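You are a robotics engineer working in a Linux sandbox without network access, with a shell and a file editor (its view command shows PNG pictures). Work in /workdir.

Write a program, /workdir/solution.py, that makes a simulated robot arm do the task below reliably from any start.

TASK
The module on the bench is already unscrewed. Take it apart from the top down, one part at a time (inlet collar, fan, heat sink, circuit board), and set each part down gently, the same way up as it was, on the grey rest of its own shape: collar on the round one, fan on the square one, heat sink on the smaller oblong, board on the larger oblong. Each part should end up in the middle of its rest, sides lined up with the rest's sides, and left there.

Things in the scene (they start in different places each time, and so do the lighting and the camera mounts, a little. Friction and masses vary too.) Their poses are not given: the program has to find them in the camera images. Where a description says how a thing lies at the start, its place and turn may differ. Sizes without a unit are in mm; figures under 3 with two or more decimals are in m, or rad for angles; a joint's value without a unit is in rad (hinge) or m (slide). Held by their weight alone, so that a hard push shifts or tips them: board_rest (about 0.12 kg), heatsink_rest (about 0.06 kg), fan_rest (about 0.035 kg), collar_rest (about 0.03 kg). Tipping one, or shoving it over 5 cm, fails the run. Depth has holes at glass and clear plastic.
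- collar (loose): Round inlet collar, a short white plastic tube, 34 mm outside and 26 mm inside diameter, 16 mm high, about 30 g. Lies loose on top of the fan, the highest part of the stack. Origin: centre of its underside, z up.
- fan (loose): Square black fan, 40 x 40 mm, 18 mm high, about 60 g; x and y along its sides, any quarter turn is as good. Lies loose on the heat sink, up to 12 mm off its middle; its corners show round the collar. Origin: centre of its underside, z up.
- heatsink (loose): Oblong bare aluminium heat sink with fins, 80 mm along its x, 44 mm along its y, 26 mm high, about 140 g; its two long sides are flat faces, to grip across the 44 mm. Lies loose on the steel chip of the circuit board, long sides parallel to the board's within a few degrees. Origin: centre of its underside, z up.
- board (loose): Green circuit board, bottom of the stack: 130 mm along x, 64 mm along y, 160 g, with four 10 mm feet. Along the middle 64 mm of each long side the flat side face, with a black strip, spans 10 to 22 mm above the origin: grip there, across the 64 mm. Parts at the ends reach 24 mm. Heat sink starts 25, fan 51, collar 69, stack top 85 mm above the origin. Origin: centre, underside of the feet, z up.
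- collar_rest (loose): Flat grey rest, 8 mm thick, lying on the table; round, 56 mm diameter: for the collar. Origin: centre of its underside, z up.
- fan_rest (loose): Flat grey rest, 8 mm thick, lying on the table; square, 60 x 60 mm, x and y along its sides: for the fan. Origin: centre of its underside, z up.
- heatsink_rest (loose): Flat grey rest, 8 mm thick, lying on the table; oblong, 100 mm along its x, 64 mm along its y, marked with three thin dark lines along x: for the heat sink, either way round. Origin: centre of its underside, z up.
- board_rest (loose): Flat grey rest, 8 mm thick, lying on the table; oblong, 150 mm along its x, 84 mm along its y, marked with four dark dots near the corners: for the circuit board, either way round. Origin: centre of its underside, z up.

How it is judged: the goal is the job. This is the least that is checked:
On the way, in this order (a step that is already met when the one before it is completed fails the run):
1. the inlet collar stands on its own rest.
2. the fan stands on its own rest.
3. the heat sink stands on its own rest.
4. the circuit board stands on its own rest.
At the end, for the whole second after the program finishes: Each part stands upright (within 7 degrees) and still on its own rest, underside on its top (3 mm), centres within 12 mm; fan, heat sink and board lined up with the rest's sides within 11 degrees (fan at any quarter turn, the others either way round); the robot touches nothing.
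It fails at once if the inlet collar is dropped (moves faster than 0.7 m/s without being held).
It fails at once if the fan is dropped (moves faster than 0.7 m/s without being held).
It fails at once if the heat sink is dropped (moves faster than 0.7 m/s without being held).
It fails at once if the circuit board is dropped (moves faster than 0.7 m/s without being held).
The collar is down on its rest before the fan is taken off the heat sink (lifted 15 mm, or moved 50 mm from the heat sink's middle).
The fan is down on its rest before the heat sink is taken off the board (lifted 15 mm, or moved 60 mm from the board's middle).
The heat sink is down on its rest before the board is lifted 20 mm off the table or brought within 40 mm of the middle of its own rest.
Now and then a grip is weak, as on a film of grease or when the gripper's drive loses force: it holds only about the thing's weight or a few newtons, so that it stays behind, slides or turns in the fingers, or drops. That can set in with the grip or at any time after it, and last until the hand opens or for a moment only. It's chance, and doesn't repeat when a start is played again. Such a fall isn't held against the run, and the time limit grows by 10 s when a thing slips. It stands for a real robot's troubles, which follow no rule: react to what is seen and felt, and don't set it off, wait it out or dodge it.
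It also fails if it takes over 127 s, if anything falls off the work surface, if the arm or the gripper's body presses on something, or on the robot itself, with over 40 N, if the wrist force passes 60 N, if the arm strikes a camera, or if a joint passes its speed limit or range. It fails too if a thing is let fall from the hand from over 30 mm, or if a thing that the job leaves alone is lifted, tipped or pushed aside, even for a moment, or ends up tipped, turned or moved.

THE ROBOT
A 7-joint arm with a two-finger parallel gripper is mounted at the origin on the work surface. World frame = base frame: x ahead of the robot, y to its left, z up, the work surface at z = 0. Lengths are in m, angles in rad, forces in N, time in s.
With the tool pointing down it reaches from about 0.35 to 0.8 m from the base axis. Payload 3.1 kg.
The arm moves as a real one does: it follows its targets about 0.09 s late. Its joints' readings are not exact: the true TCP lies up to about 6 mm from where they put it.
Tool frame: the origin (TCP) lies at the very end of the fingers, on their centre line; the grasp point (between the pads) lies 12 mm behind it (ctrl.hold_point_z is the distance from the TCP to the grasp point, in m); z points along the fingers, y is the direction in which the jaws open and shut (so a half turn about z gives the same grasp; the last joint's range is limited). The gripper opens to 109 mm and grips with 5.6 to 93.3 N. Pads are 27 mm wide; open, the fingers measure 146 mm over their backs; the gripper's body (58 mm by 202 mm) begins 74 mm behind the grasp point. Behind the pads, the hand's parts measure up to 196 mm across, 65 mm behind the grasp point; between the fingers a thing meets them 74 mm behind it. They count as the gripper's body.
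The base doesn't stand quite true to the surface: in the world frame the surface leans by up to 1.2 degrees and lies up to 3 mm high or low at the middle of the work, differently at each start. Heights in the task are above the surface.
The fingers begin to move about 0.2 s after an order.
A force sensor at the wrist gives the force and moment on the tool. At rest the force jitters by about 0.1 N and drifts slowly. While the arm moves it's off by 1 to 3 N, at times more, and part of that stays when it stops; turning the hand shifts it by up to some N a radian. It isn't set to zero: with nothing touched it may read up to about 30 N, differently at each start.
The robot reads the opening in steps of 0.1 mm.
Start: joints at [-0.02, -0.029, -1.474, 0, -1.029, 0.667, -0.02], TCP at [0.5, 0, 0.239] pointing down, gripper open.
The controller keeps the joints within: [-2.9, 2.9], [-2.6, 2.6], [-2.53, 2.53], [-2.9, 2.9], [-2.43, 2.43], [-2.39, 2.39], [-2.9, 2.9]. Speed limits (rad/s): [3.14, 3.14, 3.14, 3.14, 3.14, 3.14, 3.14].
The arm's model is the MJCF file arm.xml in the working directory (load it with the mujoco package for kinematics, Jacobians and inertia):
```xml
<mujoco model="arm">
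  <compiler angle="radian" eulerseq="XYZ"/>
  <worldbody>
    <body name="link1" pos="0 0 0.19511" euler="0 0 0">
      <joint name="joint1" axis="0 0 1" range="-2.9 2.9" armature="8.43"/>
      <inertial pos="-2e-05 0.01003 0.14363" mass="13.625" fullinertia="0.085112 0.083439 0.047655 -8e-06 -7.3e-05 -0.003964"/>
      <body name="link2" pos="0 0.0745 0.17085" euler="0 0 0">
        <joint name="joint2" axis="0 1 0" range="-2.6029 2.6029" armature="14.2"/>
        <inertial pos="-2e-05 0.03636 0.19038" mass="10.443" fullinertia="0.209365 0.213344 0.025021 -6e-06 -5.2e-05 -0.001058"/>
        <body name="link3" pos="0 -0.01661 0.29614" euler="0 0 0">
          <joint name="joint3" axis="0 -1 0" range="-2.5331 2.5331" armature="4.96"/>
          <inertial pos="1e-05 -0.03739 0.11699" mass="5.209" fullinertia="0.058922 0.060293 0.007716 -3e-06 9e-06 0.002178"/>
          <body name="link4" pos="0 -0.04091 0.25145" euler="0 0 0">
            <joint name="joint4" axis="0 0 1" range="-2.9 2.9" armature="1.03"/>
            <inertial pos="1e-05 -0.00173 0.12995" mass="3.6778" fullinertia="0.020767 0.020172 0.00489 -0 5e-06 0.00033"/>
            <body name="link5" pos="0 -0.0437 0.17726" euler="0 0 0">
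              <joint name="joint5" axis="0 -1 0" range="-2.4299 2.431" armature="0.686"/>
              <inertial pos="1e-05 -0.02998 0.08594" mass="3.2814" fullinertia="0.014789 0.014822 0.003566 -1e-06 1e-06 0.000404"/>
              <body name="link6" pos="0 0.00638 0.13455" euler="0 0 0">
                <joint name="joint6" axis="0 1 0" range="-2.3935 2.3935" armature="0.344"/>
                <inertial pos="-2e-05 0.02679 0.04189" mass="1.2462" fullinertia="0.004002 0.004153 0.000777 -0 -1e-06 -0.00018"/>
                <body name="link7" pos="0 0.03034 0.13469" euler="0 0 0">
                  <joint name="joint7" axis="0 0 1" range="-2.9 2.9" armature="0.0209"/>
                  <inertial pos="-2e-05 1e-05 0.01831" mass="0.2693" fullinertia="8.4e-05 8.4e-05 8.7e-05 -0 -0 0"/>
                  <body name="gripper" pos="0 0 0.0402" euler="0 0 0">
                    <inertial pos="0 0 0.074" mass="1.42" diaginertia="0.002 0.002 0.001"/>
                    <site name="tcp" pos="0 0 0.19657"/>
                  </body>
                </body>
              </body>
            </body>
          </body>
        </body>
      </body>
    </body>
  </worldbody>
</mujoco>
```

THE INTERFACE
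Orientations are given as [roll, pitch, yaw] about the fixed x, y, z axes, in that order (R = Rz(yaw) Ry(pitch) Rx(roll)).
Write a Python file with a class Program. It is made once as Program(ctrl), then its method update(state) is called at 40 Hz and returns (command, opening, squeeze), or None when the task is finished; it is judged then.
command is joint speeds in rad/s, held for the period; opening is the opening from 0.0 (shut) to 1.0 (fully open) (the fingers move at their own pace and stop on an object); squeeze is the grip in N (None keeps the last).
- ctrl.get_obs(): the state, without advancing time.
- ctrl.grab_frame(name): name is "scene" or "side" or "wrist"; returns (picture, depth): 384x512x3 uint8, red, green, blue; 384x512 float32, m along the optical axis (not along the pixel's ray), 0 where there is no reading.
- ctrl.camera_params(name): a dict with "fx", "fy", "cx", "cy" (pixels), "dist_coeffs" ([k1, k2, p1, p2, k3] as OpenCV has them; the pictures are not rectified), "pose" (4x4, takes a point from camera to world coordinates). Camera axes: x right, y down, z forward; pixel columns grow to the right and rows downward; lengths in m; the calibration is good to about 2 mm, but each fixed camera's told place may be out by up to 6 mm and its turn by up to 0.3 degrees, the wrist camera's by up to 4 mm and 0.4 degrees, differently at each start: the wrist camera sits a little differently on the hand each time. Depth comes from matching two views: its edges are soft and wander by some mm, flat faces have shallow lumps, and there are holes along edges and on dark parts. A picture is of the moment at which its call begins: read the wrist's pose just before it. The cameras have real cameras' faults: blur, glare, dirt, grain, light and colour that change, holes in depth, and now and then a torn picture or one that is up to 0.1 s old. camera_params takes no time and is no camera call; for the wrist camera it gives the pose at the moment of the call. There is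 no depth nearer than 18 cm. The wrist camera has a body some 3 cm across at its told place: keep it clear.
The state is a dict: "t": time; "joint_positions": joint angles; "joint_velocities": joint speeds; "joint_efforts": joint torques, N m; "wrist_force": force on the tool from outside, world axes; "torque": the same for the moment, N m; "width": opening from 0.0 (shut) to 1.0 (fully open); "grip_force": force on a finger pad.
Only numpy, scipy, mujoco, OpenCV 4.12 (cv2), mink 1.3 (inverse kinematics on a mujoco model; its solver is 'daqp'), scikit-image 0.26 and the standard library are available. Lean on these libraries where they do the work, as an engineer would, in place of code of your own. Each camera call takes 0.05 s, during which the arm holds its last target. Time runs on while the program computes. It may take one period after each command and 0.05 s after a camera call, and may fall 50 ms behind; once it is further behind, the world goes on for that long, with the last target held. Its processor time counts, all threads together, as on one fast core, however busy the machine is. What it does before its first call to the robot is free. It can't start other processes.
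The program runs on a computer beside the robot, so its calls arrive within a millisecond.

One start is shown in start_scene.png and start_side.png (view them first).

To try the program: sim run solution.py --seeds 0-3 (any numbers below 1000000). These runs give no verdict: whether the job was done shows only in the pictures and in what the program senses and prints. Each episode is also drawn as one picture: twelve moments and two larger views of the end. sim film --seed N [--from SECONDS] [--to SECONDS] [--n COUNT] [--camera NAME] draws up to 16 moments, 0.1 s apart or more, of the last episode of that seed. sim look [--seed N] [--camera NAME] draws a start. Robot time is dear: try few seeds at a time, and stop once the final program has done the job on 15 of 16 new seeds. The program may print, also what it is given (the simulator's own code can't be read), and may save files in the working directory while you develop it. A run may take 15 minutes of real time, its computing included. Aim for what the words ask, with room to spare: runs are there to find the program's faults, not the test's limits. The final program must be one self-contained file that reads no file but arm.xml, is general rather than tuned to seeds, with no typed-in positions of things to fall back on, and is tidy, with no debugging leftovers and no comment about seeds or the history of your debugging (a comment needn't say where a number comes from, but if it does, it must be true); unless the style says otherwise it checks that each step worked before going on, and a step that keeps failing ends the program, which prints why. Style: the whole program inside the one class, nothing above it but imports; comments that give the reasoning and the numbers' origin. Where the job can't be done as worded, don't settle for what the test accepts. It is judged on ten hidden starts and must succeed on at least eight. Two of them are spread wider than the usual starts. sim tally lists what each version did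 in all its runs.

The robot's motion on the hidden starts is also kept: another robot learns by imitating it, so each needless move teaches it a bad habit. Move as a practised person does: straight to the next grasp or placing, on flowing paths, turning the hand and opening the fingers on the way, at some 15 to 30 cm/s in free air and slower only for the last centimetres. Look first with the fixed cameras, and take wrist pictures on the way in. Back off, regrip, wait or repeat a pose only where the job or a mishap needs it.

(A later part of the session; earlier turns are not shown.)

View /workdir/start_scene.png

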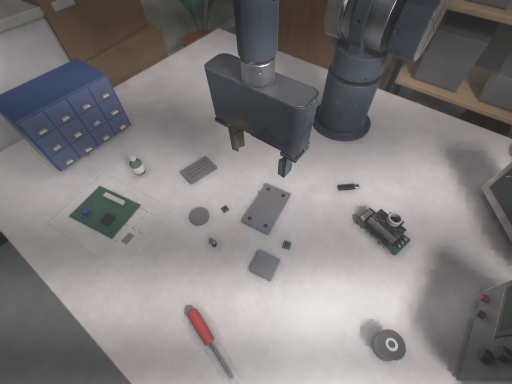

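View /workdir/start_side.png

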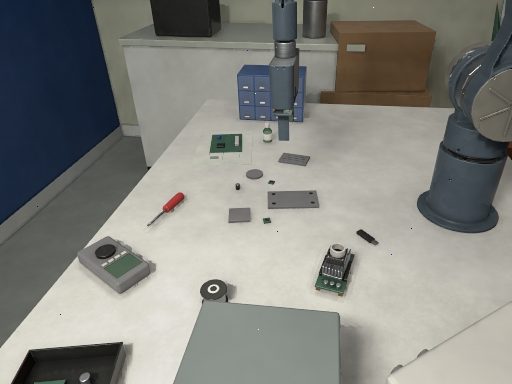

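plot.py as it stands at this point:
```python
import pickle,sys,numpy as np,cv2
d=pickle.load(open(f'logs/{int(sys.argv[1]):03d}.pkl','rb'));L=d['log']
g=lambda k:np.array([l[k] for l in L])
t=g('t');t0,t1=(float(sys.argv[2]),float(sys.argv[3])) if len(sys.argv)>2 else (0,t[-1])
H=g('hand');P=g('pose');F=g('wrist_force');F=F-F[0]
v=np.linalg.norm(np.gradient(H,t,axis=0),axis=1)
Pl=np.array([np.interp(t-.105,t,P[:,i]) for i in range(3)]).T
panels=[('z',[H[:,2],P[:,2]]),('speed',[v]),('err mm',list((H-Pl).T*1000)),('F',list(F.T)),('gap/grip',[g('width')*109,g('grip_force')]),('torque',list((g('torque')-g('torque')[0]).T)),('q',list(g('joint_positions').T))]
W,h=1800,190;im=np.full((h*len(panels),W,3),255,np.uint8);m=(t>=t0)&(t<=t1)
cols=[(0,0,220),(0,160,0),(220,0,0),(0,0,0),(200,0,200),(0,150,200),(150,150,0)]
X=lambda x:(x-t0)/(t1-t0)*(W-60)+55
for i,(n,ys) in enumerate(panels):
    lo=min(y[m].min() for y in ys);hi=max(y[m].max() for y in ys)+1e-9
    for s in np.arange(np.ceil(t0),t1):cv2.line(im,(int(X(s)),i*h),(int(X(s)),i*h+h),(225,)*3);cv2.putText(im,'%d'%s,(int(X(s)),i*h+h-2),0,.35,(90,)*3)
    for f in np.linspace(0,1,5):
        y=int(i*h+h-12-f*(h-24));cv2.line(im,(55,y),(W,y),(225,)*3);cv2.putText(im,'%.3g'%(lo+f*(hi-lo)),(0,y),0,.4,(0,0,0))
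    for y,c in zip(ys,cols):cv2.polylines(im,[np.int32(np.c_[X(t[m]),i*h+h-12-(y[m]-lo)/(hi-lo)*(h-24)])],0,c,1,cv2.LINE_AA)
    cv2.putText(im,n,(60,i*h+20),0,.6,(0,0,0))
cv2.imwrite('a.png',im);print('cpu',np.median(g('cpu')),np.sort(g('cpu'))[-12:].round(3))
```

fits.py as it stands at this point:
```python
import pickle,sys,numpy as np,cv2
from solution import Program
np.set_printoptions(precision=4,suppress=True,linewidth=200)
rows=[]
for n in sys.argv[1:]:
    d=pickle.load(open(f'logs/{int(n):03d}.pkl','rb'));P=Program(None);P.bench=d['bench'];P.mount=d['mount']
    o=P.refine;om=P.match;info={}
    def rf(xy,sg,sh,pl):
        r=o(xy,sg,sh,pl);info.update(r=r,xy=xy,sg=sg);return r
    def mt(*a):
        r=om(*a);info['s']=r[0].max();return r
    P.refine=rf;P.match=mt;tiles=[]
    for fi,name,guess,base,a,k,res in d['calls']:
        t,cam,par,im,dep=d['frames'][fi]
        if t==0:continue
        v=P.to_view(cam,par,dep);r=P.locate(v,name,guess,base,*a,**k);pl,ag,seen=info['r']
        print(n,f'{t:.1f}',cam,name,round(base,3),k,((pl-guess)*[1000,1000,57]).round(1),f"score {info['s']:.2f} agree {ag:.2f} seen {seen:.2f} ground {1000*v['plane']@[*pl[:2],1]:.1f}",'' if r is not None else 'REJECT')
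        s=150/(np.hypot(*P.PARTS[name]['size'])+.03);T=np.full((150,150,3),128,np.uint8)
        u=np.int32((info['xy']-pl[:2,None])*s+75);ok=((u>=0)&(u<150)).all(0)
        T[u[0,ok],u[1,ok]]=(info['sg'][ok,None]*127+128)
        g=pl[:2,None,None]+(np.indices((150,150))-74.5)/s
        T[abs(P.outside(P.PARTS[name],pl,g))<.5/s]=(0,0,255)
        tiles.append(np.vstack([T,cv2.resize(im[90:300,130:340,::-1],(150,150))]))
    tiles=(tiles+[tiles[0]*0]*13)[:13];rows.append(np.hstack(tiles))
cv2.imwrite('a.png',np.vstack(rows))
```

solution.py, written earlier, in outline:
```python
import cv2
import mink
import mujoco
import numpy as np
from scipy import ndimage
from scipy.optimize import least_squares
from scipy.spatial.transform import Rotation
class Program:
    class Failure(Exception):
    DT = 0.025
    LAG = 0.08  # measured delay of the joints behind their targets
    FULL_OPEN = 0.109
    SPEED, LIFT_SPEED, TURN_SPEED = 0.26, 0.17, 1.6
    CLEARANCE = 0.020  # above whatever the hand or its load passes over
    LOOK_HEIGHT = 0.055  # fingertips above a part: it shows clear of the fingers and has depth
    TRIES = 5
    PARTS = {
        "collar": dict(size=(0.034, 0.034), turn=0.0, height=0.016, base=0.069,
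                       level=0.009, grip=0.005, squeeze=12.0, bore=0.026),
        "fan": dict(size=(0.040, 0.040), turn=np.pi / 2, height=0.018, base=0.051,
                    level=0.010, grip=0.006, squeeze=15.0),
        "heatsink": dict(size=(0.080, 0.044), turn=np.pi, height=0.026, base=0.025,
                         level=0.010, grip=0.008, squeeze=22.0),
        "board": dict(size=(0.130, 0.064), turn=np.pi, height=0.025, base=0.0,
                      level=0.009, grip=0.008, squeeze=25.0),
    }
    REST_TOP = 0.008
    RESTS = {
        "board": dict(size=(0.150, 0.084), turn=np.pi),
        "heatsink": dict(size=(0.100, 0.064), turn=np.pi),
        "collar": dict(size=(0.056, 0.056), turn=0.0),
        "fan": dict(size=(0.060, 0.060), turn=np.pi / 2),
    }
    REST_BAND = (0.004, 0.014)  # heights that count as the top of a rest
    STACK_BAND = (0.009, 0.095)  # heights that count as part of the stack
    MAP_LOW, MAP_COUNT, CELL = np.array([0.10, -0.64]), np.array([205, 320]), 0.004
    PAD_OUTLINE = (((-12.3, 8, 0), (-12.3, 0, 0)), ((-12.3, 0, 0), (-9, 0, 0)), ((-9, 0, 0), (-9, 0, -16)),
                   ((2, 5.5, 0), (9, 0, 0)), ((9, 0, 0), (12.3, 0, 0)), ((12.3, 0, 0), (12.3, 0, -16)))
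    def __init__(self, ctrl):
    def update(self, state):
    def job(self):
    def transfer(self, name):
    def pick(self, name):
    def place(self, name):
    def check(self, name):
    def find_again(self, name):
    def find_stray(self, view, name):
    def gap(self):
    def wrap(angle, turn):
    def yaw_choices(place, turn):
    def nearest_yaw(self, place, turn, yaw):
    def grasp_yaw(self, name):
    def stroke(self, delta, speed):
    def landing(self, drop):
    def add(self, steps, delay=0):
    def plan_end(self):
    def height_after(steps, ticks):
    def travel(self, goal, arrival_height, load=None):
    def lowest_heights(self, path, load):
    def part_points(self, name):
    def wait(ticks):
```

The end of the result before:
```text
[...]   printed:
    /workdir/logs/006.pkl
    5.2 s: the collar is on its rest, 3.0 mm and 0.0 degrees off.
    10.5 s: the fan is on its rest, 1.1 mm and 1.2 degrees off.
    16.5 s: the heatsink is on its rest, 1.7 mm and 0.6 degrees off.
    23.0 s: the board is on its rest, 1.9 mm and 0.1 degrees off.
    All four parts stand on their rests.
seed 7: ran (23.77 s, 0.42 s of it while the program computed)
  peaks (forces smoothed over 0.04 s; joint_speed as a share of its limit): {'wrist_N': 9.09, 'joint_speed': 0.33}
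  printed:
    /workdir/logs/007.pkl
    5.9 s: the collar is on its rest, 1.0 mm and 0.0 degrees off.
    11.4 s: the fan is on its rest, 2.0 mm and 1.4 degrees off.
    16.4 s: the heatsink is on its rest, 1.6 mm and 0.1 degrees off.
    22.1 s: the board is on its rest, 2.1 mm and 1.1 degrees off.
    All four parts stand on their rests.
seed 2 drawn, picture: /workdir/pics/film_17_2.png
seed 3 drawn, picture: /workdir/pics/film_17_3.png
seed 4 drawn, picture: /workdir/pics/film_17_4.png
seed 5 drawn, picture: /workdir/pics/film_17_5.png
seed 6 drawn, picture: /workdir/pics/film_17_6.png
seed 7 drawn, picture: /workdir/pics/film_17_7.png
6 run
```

```bash
cd /workdir; python plot.py 3 0 17; cp a.png b.png; python fits.py 2 3 4 5 6 7 | awk '{print}' | sort -k1,1n -s | cut -c1-130
```

View /workdir/b.png

```text
cpu 0.0 [0.003 0.017 0.018 0.02  0.023 0.028 0.028 0.029 0.031 0.032 0.034 0.537]
2 2.0 wrist collar 0.069 {} [-1.7  1.8  0. ] score 0.76 agree 0.94 seen 1.00 ground 0.1 
2 2.0 wrist fan 0.051 {'ceiling': 0.095} [-1.1  0.1 -1.2] score 0.80 agree 0.92 seen 0.83 ground 0.1 
2 6.8 wrist collar 0.008 {} [-1.3 -0.2  0. ] score 0.77 agree 0.95 seen 1.00 ground -0.2 
2 8.3 wrist fan 0.051 {} [-0.5 -0.3 -1.1] score 0.60 agree 0.81 seen 1.00 ground 0.1 
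2 8.3 wrist heatsink 0.025 {'ceiling': 0.095} [1.6 2.2 2. ] score 0.71 agree 0.86 seen 0.92 ground 0.1 
2 12.8 wrist fan 0.008 {} [ 0.7 -0.2 -0.2] score 0.61 agree 0.81 seen 1.00 ground 12.5 
2 14.5 wrist heatsink 0.025 {} [ 0.1 -0.1  0.5] score 0.69 agree 0.83 seen 1.00 ground 0.1 
2 14.5 wrist board 0.0 {'ceiling': 0.095} [ 0.1 -0.  -0.2] score 0.81 agree 0.97 seen 1.00 ground 0.1 
2 19.8 wrist heatsink 0.008 {} [ 0.5 -0.7 -0.6] score 0.72 agree 0.88 seen 1.00 ground 0.6 
2 22.5 wrist board 0.0 {} [0.4 0.1 0.3] score 0.86 agree 0.99 seen 1.00 ground 0.1 
2 26.6 wrist board 0.008 {} [ 0.5  0.2 -0.4] score 0.79 agree 0.99 seen 0.92 ground 0.2 
3 2.0 wrist collar 0.069 {} [-1.4  4.3  0. ] score 0.77 agree 0.93 seen 1.00 ground -0.5 
3 2.0 wrist fan 0.051 {'ceiling': 0.095} [0.2 4.  1.3] score 0.81 agree 0.93 seen 0.92 ground -0.5 
3 4.4 wrist collar 0.07 {} [0.8 0.9 0. ] score 0.73 agree 0.94 seen 1.00 ground -1.6 
3 9.4 wrist collar 0.008 {} [ 1.7 -0.4  0. ] score 0.75 agree 0.95 seen 1.00 ground 1.0 
3 11.7 wrist fan 0.051 {} [ 0.  -0.4  0.7] score 0.66 agree 0.84 seen 1.00 ground -0.5 
3 11.7 wrist heatsink 0.025 {'ceiling': 0.095} [0.1 2.3 0.3] score 0.68 agree 0.88 seen 1.00 ground -0.5 
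3 16.5 wrist fan 0.008 {} [ 1.4 -0.2 -0.1] score 0.73 agree 0.88 seen 1.00 ground 1.1 
3 18.5 wrist heatsink 0.025 {} [-0.5 -0.4 -0.2] score 0.71 agree 0.87 seen 0.96 ground -0.5 
3 18.5 wrist board 0.0 {'ceiling': 0.095} [ 0.7 -0.8  0.1] score 0.83 agree 0.97 seen 0.96 ground -0.5 
3 23.0 wrist heatsink 0.008 {} [ 1.6 -1.2 -0.2] score 0.74 agree 0.91 seen 1.00 ground 0.6 
3 24.7 wrist board 0.0 {} [-0.1  0.2 -0.3] score 0.85 agree 0.98 seen 0.96 ground -0.5 
3 29.0 wrist board 0.008 {} [-0.1  0.1  0.1] score 0.79 agree 0.98 seen 0.88 ground 0.0 
4 2.5 wrist collar 0.069 {} [-0.7  0.8  0. ] score 0.73 agree 0.95 seen 1.00 ground 0.7 
4 2.5 wrist fan 0.051 {'ceiling': 0.095} [-1.8  1.2 -0.2] score 0.84 agree 0.97 seen 0.79 ground 0.7 
4 7.1 wrist collar 0.008 {} [-0.1 -0.1  0. ] score 0.78 agree 0.97 seen 1.00 ground 1.2 
4 8.9 wrist fan 0.051 {} [-0.1 -0.3  0.7] score 0.69 agree 0.86 seen 1.00 ground 0.8 
4 8.9 wrist heatsink 0.025 {'ceiling': 0.095} [0.1 2.1 0. ] score 0.65 agree 0.89 seen 1.00 ground 0.8 
4 13.1 wrist fan 0.008 {} [-0.8 -0.1  0.7] score 0.66 agree 0.88 seen 1.00 ground 13.5 
4 14.4 wrist heatsink 0.025 {} [-1.5  0.7  0. ] score 0.65 agree 0.84 seen 1.00 ground 0.7 
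4 14.4 wrist board 0.0 {'ceiling': 0.095} [-0.1  0.5  0.2] score 0.81 agree 0.98 seen 1.00 ground 0.8 
4 20.6 wrist heatsink 0.008 {} [-0.8 -6.1  0.6] score 0.66 agree 0.82 seen 1.00 ground 0.4 
4 23.5 wrist board 0.0 {} [ 0.1 -0.4 -0.3] score 0.79 agree 0.99 seen 0.88 ground 0.7 
4 27.5 wrist board 0.008 {} [ 0.5 -0.2  0.2] score 0.75 agree 0.99 seen 0.88 ground 1.1 
5 1.9 wrist collar 0.069 {} [0.4 1.1 0. ] score 0.77 agree 0.95 seen 1.00 ground 0.6 
5 1.9 wrist fan 0.051 {'ceiling': 0.095} [ 3.1  1.4 -2.6] score 0.81 agree 0.94 seen 0.92 ground 0.6 
5 5.8 wrist collar 0.008 {} [-1.   0.2  0. ] score 0.78 agree 0.95 seen 1.00 ground -0.2 
5 7.0 wrist fan 0.051 {} [-0.6 -0.4 -0.2] score 0.66 agree 0.83 seen 1.00 ground 0.4 
5 7.0 wrist heatsink 0.025 {'ceiling': 0.095} [-0.8  0.1  1.7] score 0.69 agree 0.91 seen 1.00 ground 0.4 
5 11.5 wrist fan 0.008 {} [ 0.1  0.1 -0.6] score 0.69 agree 0.85 seen 1.00 ground 0.5 
5 13.3 wrist heatsink 0.025 {} [-1.4  1.1  0.4] score 0.66 agree 0.85 seen 1.00 ground 0.3 
5 13.3 wrist board 0.0 {'ceiling': 0.095} [-0.7  0.6  0.1] score 0.85 agree 0.98 seen 1.00 ground 0.3 
5 17.5 wrist heatsink 0.008 {} [-0.4 -0.2  0. ] score 0.69 agree 0.89 seen 1.00 ground -0.3 
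5 18.9 wrist board 0.0 {} [1.  0.2 0.1] score 0.79 agree 0.99 seen 0.88 ground 0.3 
5 24.2 wrist board 0.008 {} [0.4 0.1 0.1] score 0.74 agree 0.98 seen 0.88 ground 0.4 
6 1.6 wrist collar 0.069 {} [ 0.3 -0.1  0. ] score 0.80 agree 0.95 seen 1.00 ground 0.1 
6 1.6 wrist fan 0.051 {'ceiling': 0.095} [ 1.   0.7 -0.4] score 0.83 agree 0.94 seen 0.83 ground 0.1 
6 5.2 wrist collar 0.008 {} [-1.9  0.5  0. ] score 0.77 agree 0.95 seen 1.00 ground -0.0 
6 6.1 wrist fan 0.051 {} [-0.5 -0.4  0.7] score 0.60 agree 0.82 seen 1.00 ground 0.1 
6 6.1 wrist heatsink 0.025 {'ceiling': 0.095} [-1.5  0.5  0.7] score 0.69 agree 0.87 seen 0.92 ground 0.1 
6 10.5 wrist fan 0.008 {} [ 0.2 -0.3 -0.7] score 0.64 agree 0.82 seen 1.00 ground 1.0 
6 12.0 wrist heatsink 0.025 {} [ 0.3 -0.2 -0.1] score 0.72 agree 0.84 seen 1.00 ground 0.1 
6 12.0 wrist board 0.0 {'ceiling': 0.095} [ 0.4 -0.2  0.2] score 0.83 agree 0.98 seen 1.00 ground 0.1 
6 16.5 wrist heatsink 0.008 {} [ 0.6 -0.4  0.3] score 0.75 agree 0.89 seen 1.00 ground 0.4 
6 18.0 wrist board 0.0 {} [ 0.1 -0.4 -0. ] score 0.86 agree 0.98 seen 1.00 ground 0.2 
6 23.0 wrist board 0.008 {} [ 0.3  0.3 -0.1] score 0.78 agree 0.99 seen 0.88 ground 1.0 
7 1.4 wrist collar 0.069 {} [6. 1. 0.] score 0.74 agree 0.95 seen 1.00 ground -0.0 
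7 1.4 wrist fan 0.051 {'ceiling': 0.095} [ 6.3  2.4 -0.5] score 0.76 agree 0.92 seen 0.88 ground -0.0 
7 5.9 wrist collar 0.008 {} [-1.  -0.4  0. ] score 0.72 agree 0.96 seen 1.00 ground 10.4 
7 7.7 wrist fan 0.051 {} [-0.4 -0.2  0.8] score 0.64 agree 0.81 seen 1.00 ground -0.1 
7 7.7 wrist heatsink 0.025 {'ceiling': 0.095} [ 7.4 -0.9  0.6] score 0.72 agree 0.87 seen 0.96 ground -0.1 
7 11.4 wrist fan 0.008 {} [ 0.1  0.4 -0.7] score 0.70 agree 0.88 seen 1.00 ground 0.8 
7 12.6 wrist heatsink 0.025 {} [-0.2 -0.2 -0.4] score 0.70 agree 0.84 seen 0.96 ground -0.1 
7 12.6 wrist board 0.0 {'ceiling': 0.095} [0.5 0.3 0.1] score 0.84 agree 0.99 seen 1.00 ground -0.1 
7 16.4 wrist heatsink 0.008 {} [ 0.5 -0.6 -0. ] score 0.74 agree 0.89 seen 1.00 ground 0.7 
7 17.5 wrist board 0.0 {} [ 0.2  0.1 -0.1] score 0.87 agree 0.99 seen 1.00 ground -0.2 
7 22.1 wrist board 0.008 {} [-0.6 -0.2  0.2] score 0.76 agree 0.99 seen 0.88 ground 4.5
```

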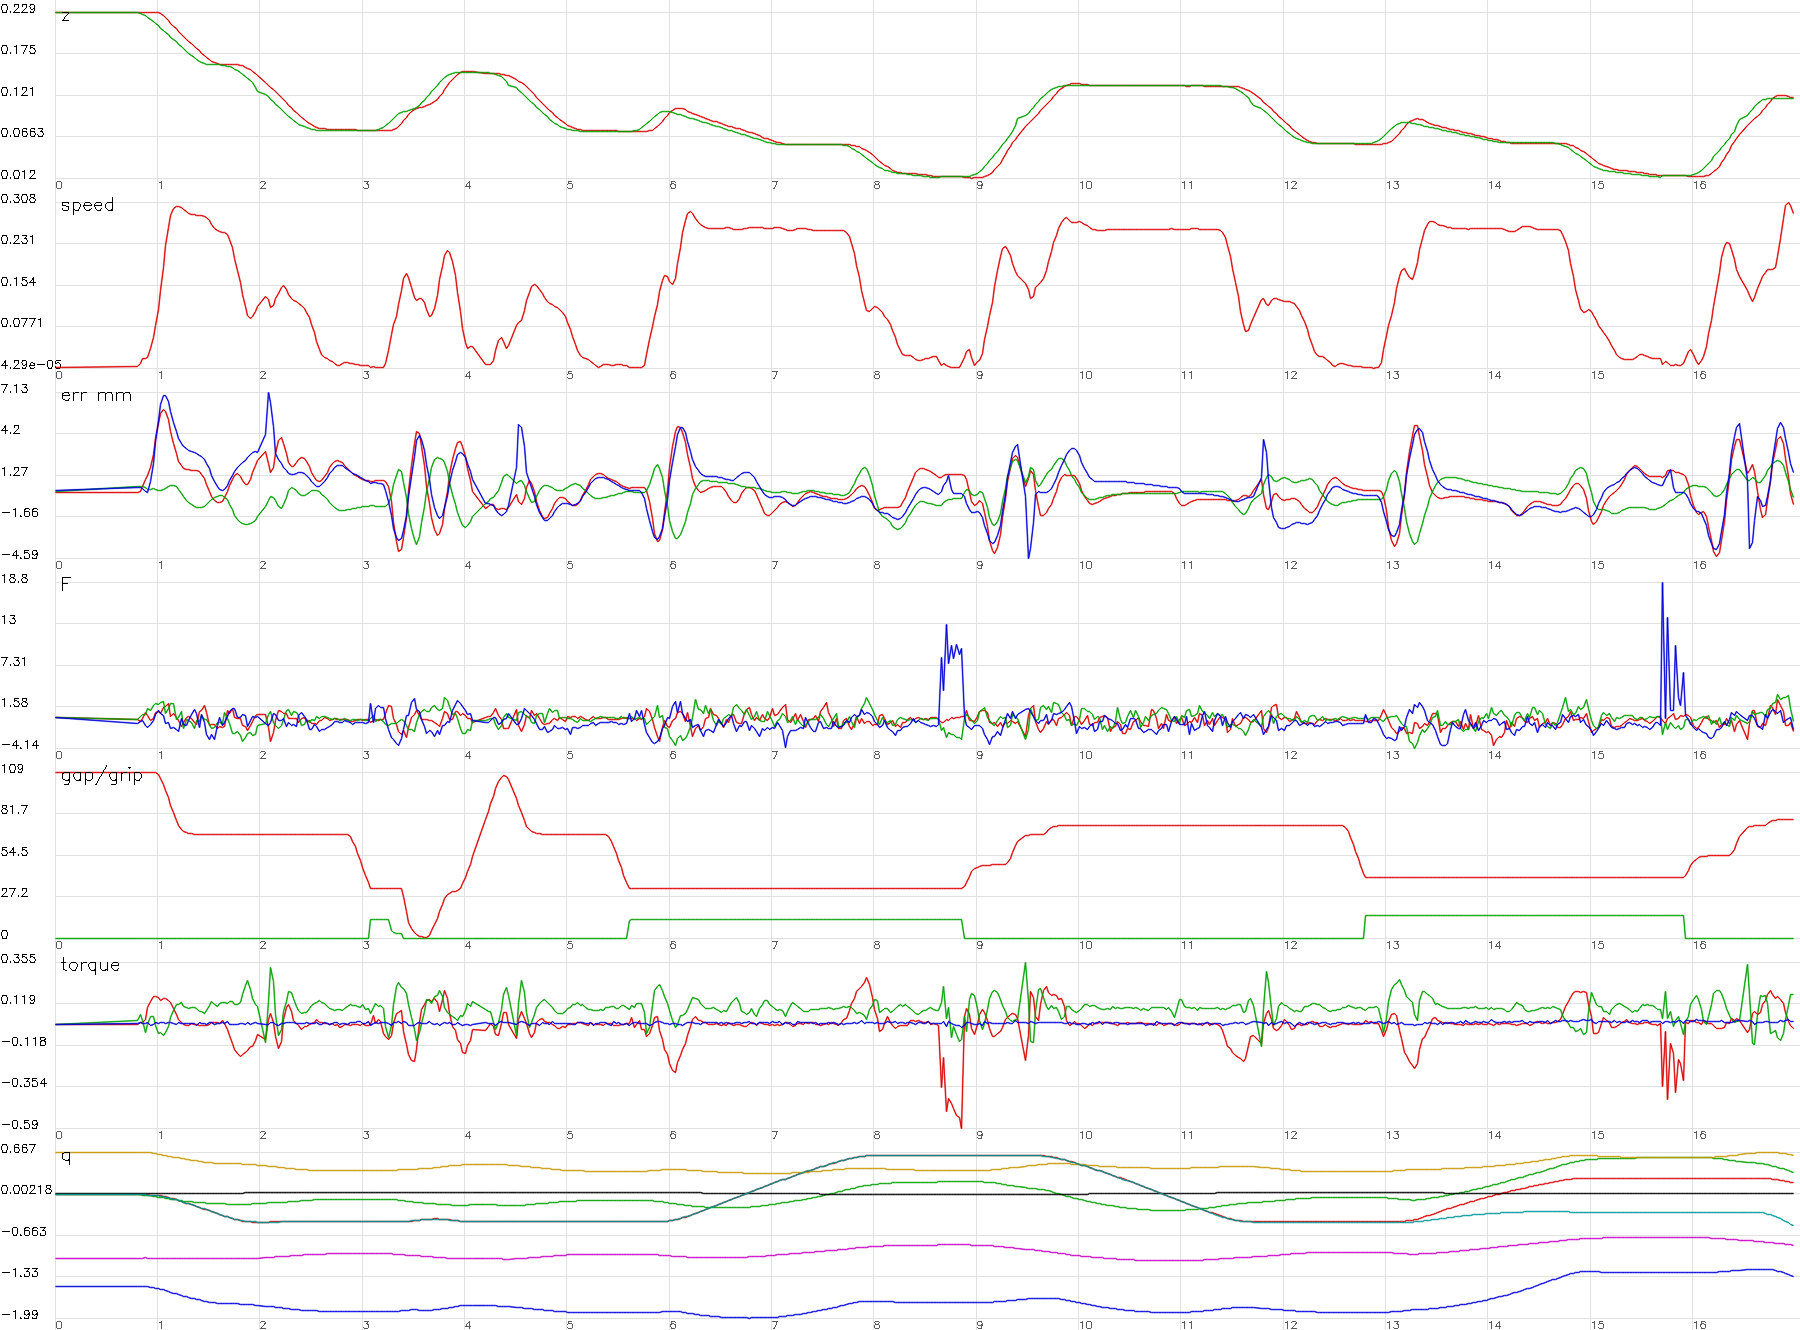

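```bash
cd /workdir; cat > ws.py <<'E'
import numpy as np,pickle
from solution import Program
np.set_printoptions(precision=2,suppress=True,linewidth=200)
q0=np.array([-0.02,-0.029,-1.474,0,-1.029,0.667,-0.02])
for g in [(.8,0,.01),(.8,0,.15),(.77,.22,.16),(.72,.22,.16),(.3,0,.01),(.26,0,.05),(.35,0,.01),(.3,.5,.02),(.6,-.55,.02),(.85,0,.1)]:
    P=Program(None);P.reference.update(q0);P.posture_task.set_target(q0);P.pose=np.array([.5,0,.239,0]);P.add(P.stroke(np.r_[g,1.]-P.pose,.26));t=0;vm=0
    for i in range(len(P.plan)+5):
        P.state=dict(t=t,joint_positions=P.reference.q);t+=.025;vm=max(vm,abs(P.joint_speeds()).max())
    P.state['joint_positions']=P.reference.q;H=P.hand_frame();X=P.measured.data.xpos
    pts=np.vstack([np.linspace(X[i],X[i+1],10) for i in range(3,8)])
    print(g,P.reference.q,'err',(H[:3,3]-g)*1000,round(np.degrees(np.arccos(-H[2,2])),2),'v',round(vm,2),'cam',np.linalg.norm(pts-[.79,.22,.65],axis=1).min().round(3))
for n in range(8):
    L=pickle.load(open(f'logs/{n:03d}.pkl','rb'))['log'];G=np.array([l['grip_force'] for l in L]);S=np.array([l['sq'] for l in L]);t=np.array([l['t'] for l in L])
    print(n,[(round(a,2),round(b,1)) for a,b in zip(t[(G>0)&(G<.8*S)].tolist(),G[(G>0)&(G<.8*S)].tolist())][:12])
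E
python ws.py; python plot.py 4 14 21
```

View /workdir/a.png

```text
(0.8, 0, 0.01) [-0.01  1.09 -0.6  -0.   -0.48  0.98 -1.01] err [-0.04  0.    0.  ] 0.0 v 0.83 cam 0.336
(0.8, 0, 0.15) [-0.01  1.   -0.47 -0.   -0.48  1.19 -1.01] err [-0.05  0.   -0.01] 0.0 v 1.03 cam 0.278
(0.77, 0.22, 0.16) [ 0.27  1.   -0.45 -0.   -0.47  1.22 -0.73] err [-0.05 -0.01 -0.01] 0.0 v 1.0 cam 0.121
(0.72, 0.22, 0.16) [ 0.28  0.79 -0.71 -0.   -0.62  1.02 -0.72] err [-0.03 -0.01 -0.  ] 0.0 v 0.73 cam 0.137
(0.3, 0, 0.01) [-0.03 -0.47 -2.32 -0.   -1.13  0.17 -1.03] err [0.01 0.01 0.  ] 0.0 v 0.77 cam 0.589
(0.26, 0, 0.05) [-0.04 -0.7  -2.36 -0.   -1.31  0.17 -1.04] err [0.02 0.01 0.  ] 0.0 v 0.77 cam 0.618
(0.35, 0, 0.01) [-0.03 -0.29 -2.19 -0.   -1.03  0.22 -1.03] err [0.01 0.01 0.  ] 0.0 v 0.84 cam 0.552
(0.3, 0.5, 0.02) [ 1.01  0.39 -1.49  0.   -0.77  0.49  0.01] err [ 0.   -0.01  0.  ] 0.0 v 0.43 cam 0.552
(0.6, -0.55, 0.02) [-0.75  1.14 -0.5  -0.   -0.44  1.06 -1.75] err [-0.03  0.04  0.  ] 0.0 v 0.87 cam 0.68
(0.85, 0, 0.1) [-0.01  1.35 -0.12  0.   -0.15  1.53 -1.01] err [-0.26  0.   -0.03] 0.02 v 1.5 cam 0.308
0 []
1 []
2 []
3 [(3.28, 5.2), (3.31, 3.4), (3.33, 2.9), (3.36, 2.8), (3.38, 2.7)]
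4 [(15.81, 16.6), (15.83, 16.2), (15.86, 16.0), (15.88, 16.0), (15.91, 16.0), (15.93, 16.0), (15.96, 16.0), (15.98, 16.0), (16.01, 16.0), (16.03, 16.0), (16.06, 16.0), (16.08, 16.0)]
5 [(5.27, 0.0)]
6 []
7 []
cpu 0.0 [0.001 0.001 0.002 0.021 0.024 0.024 0.026 0.029 0.03  0.032 0.036 0.528]
```

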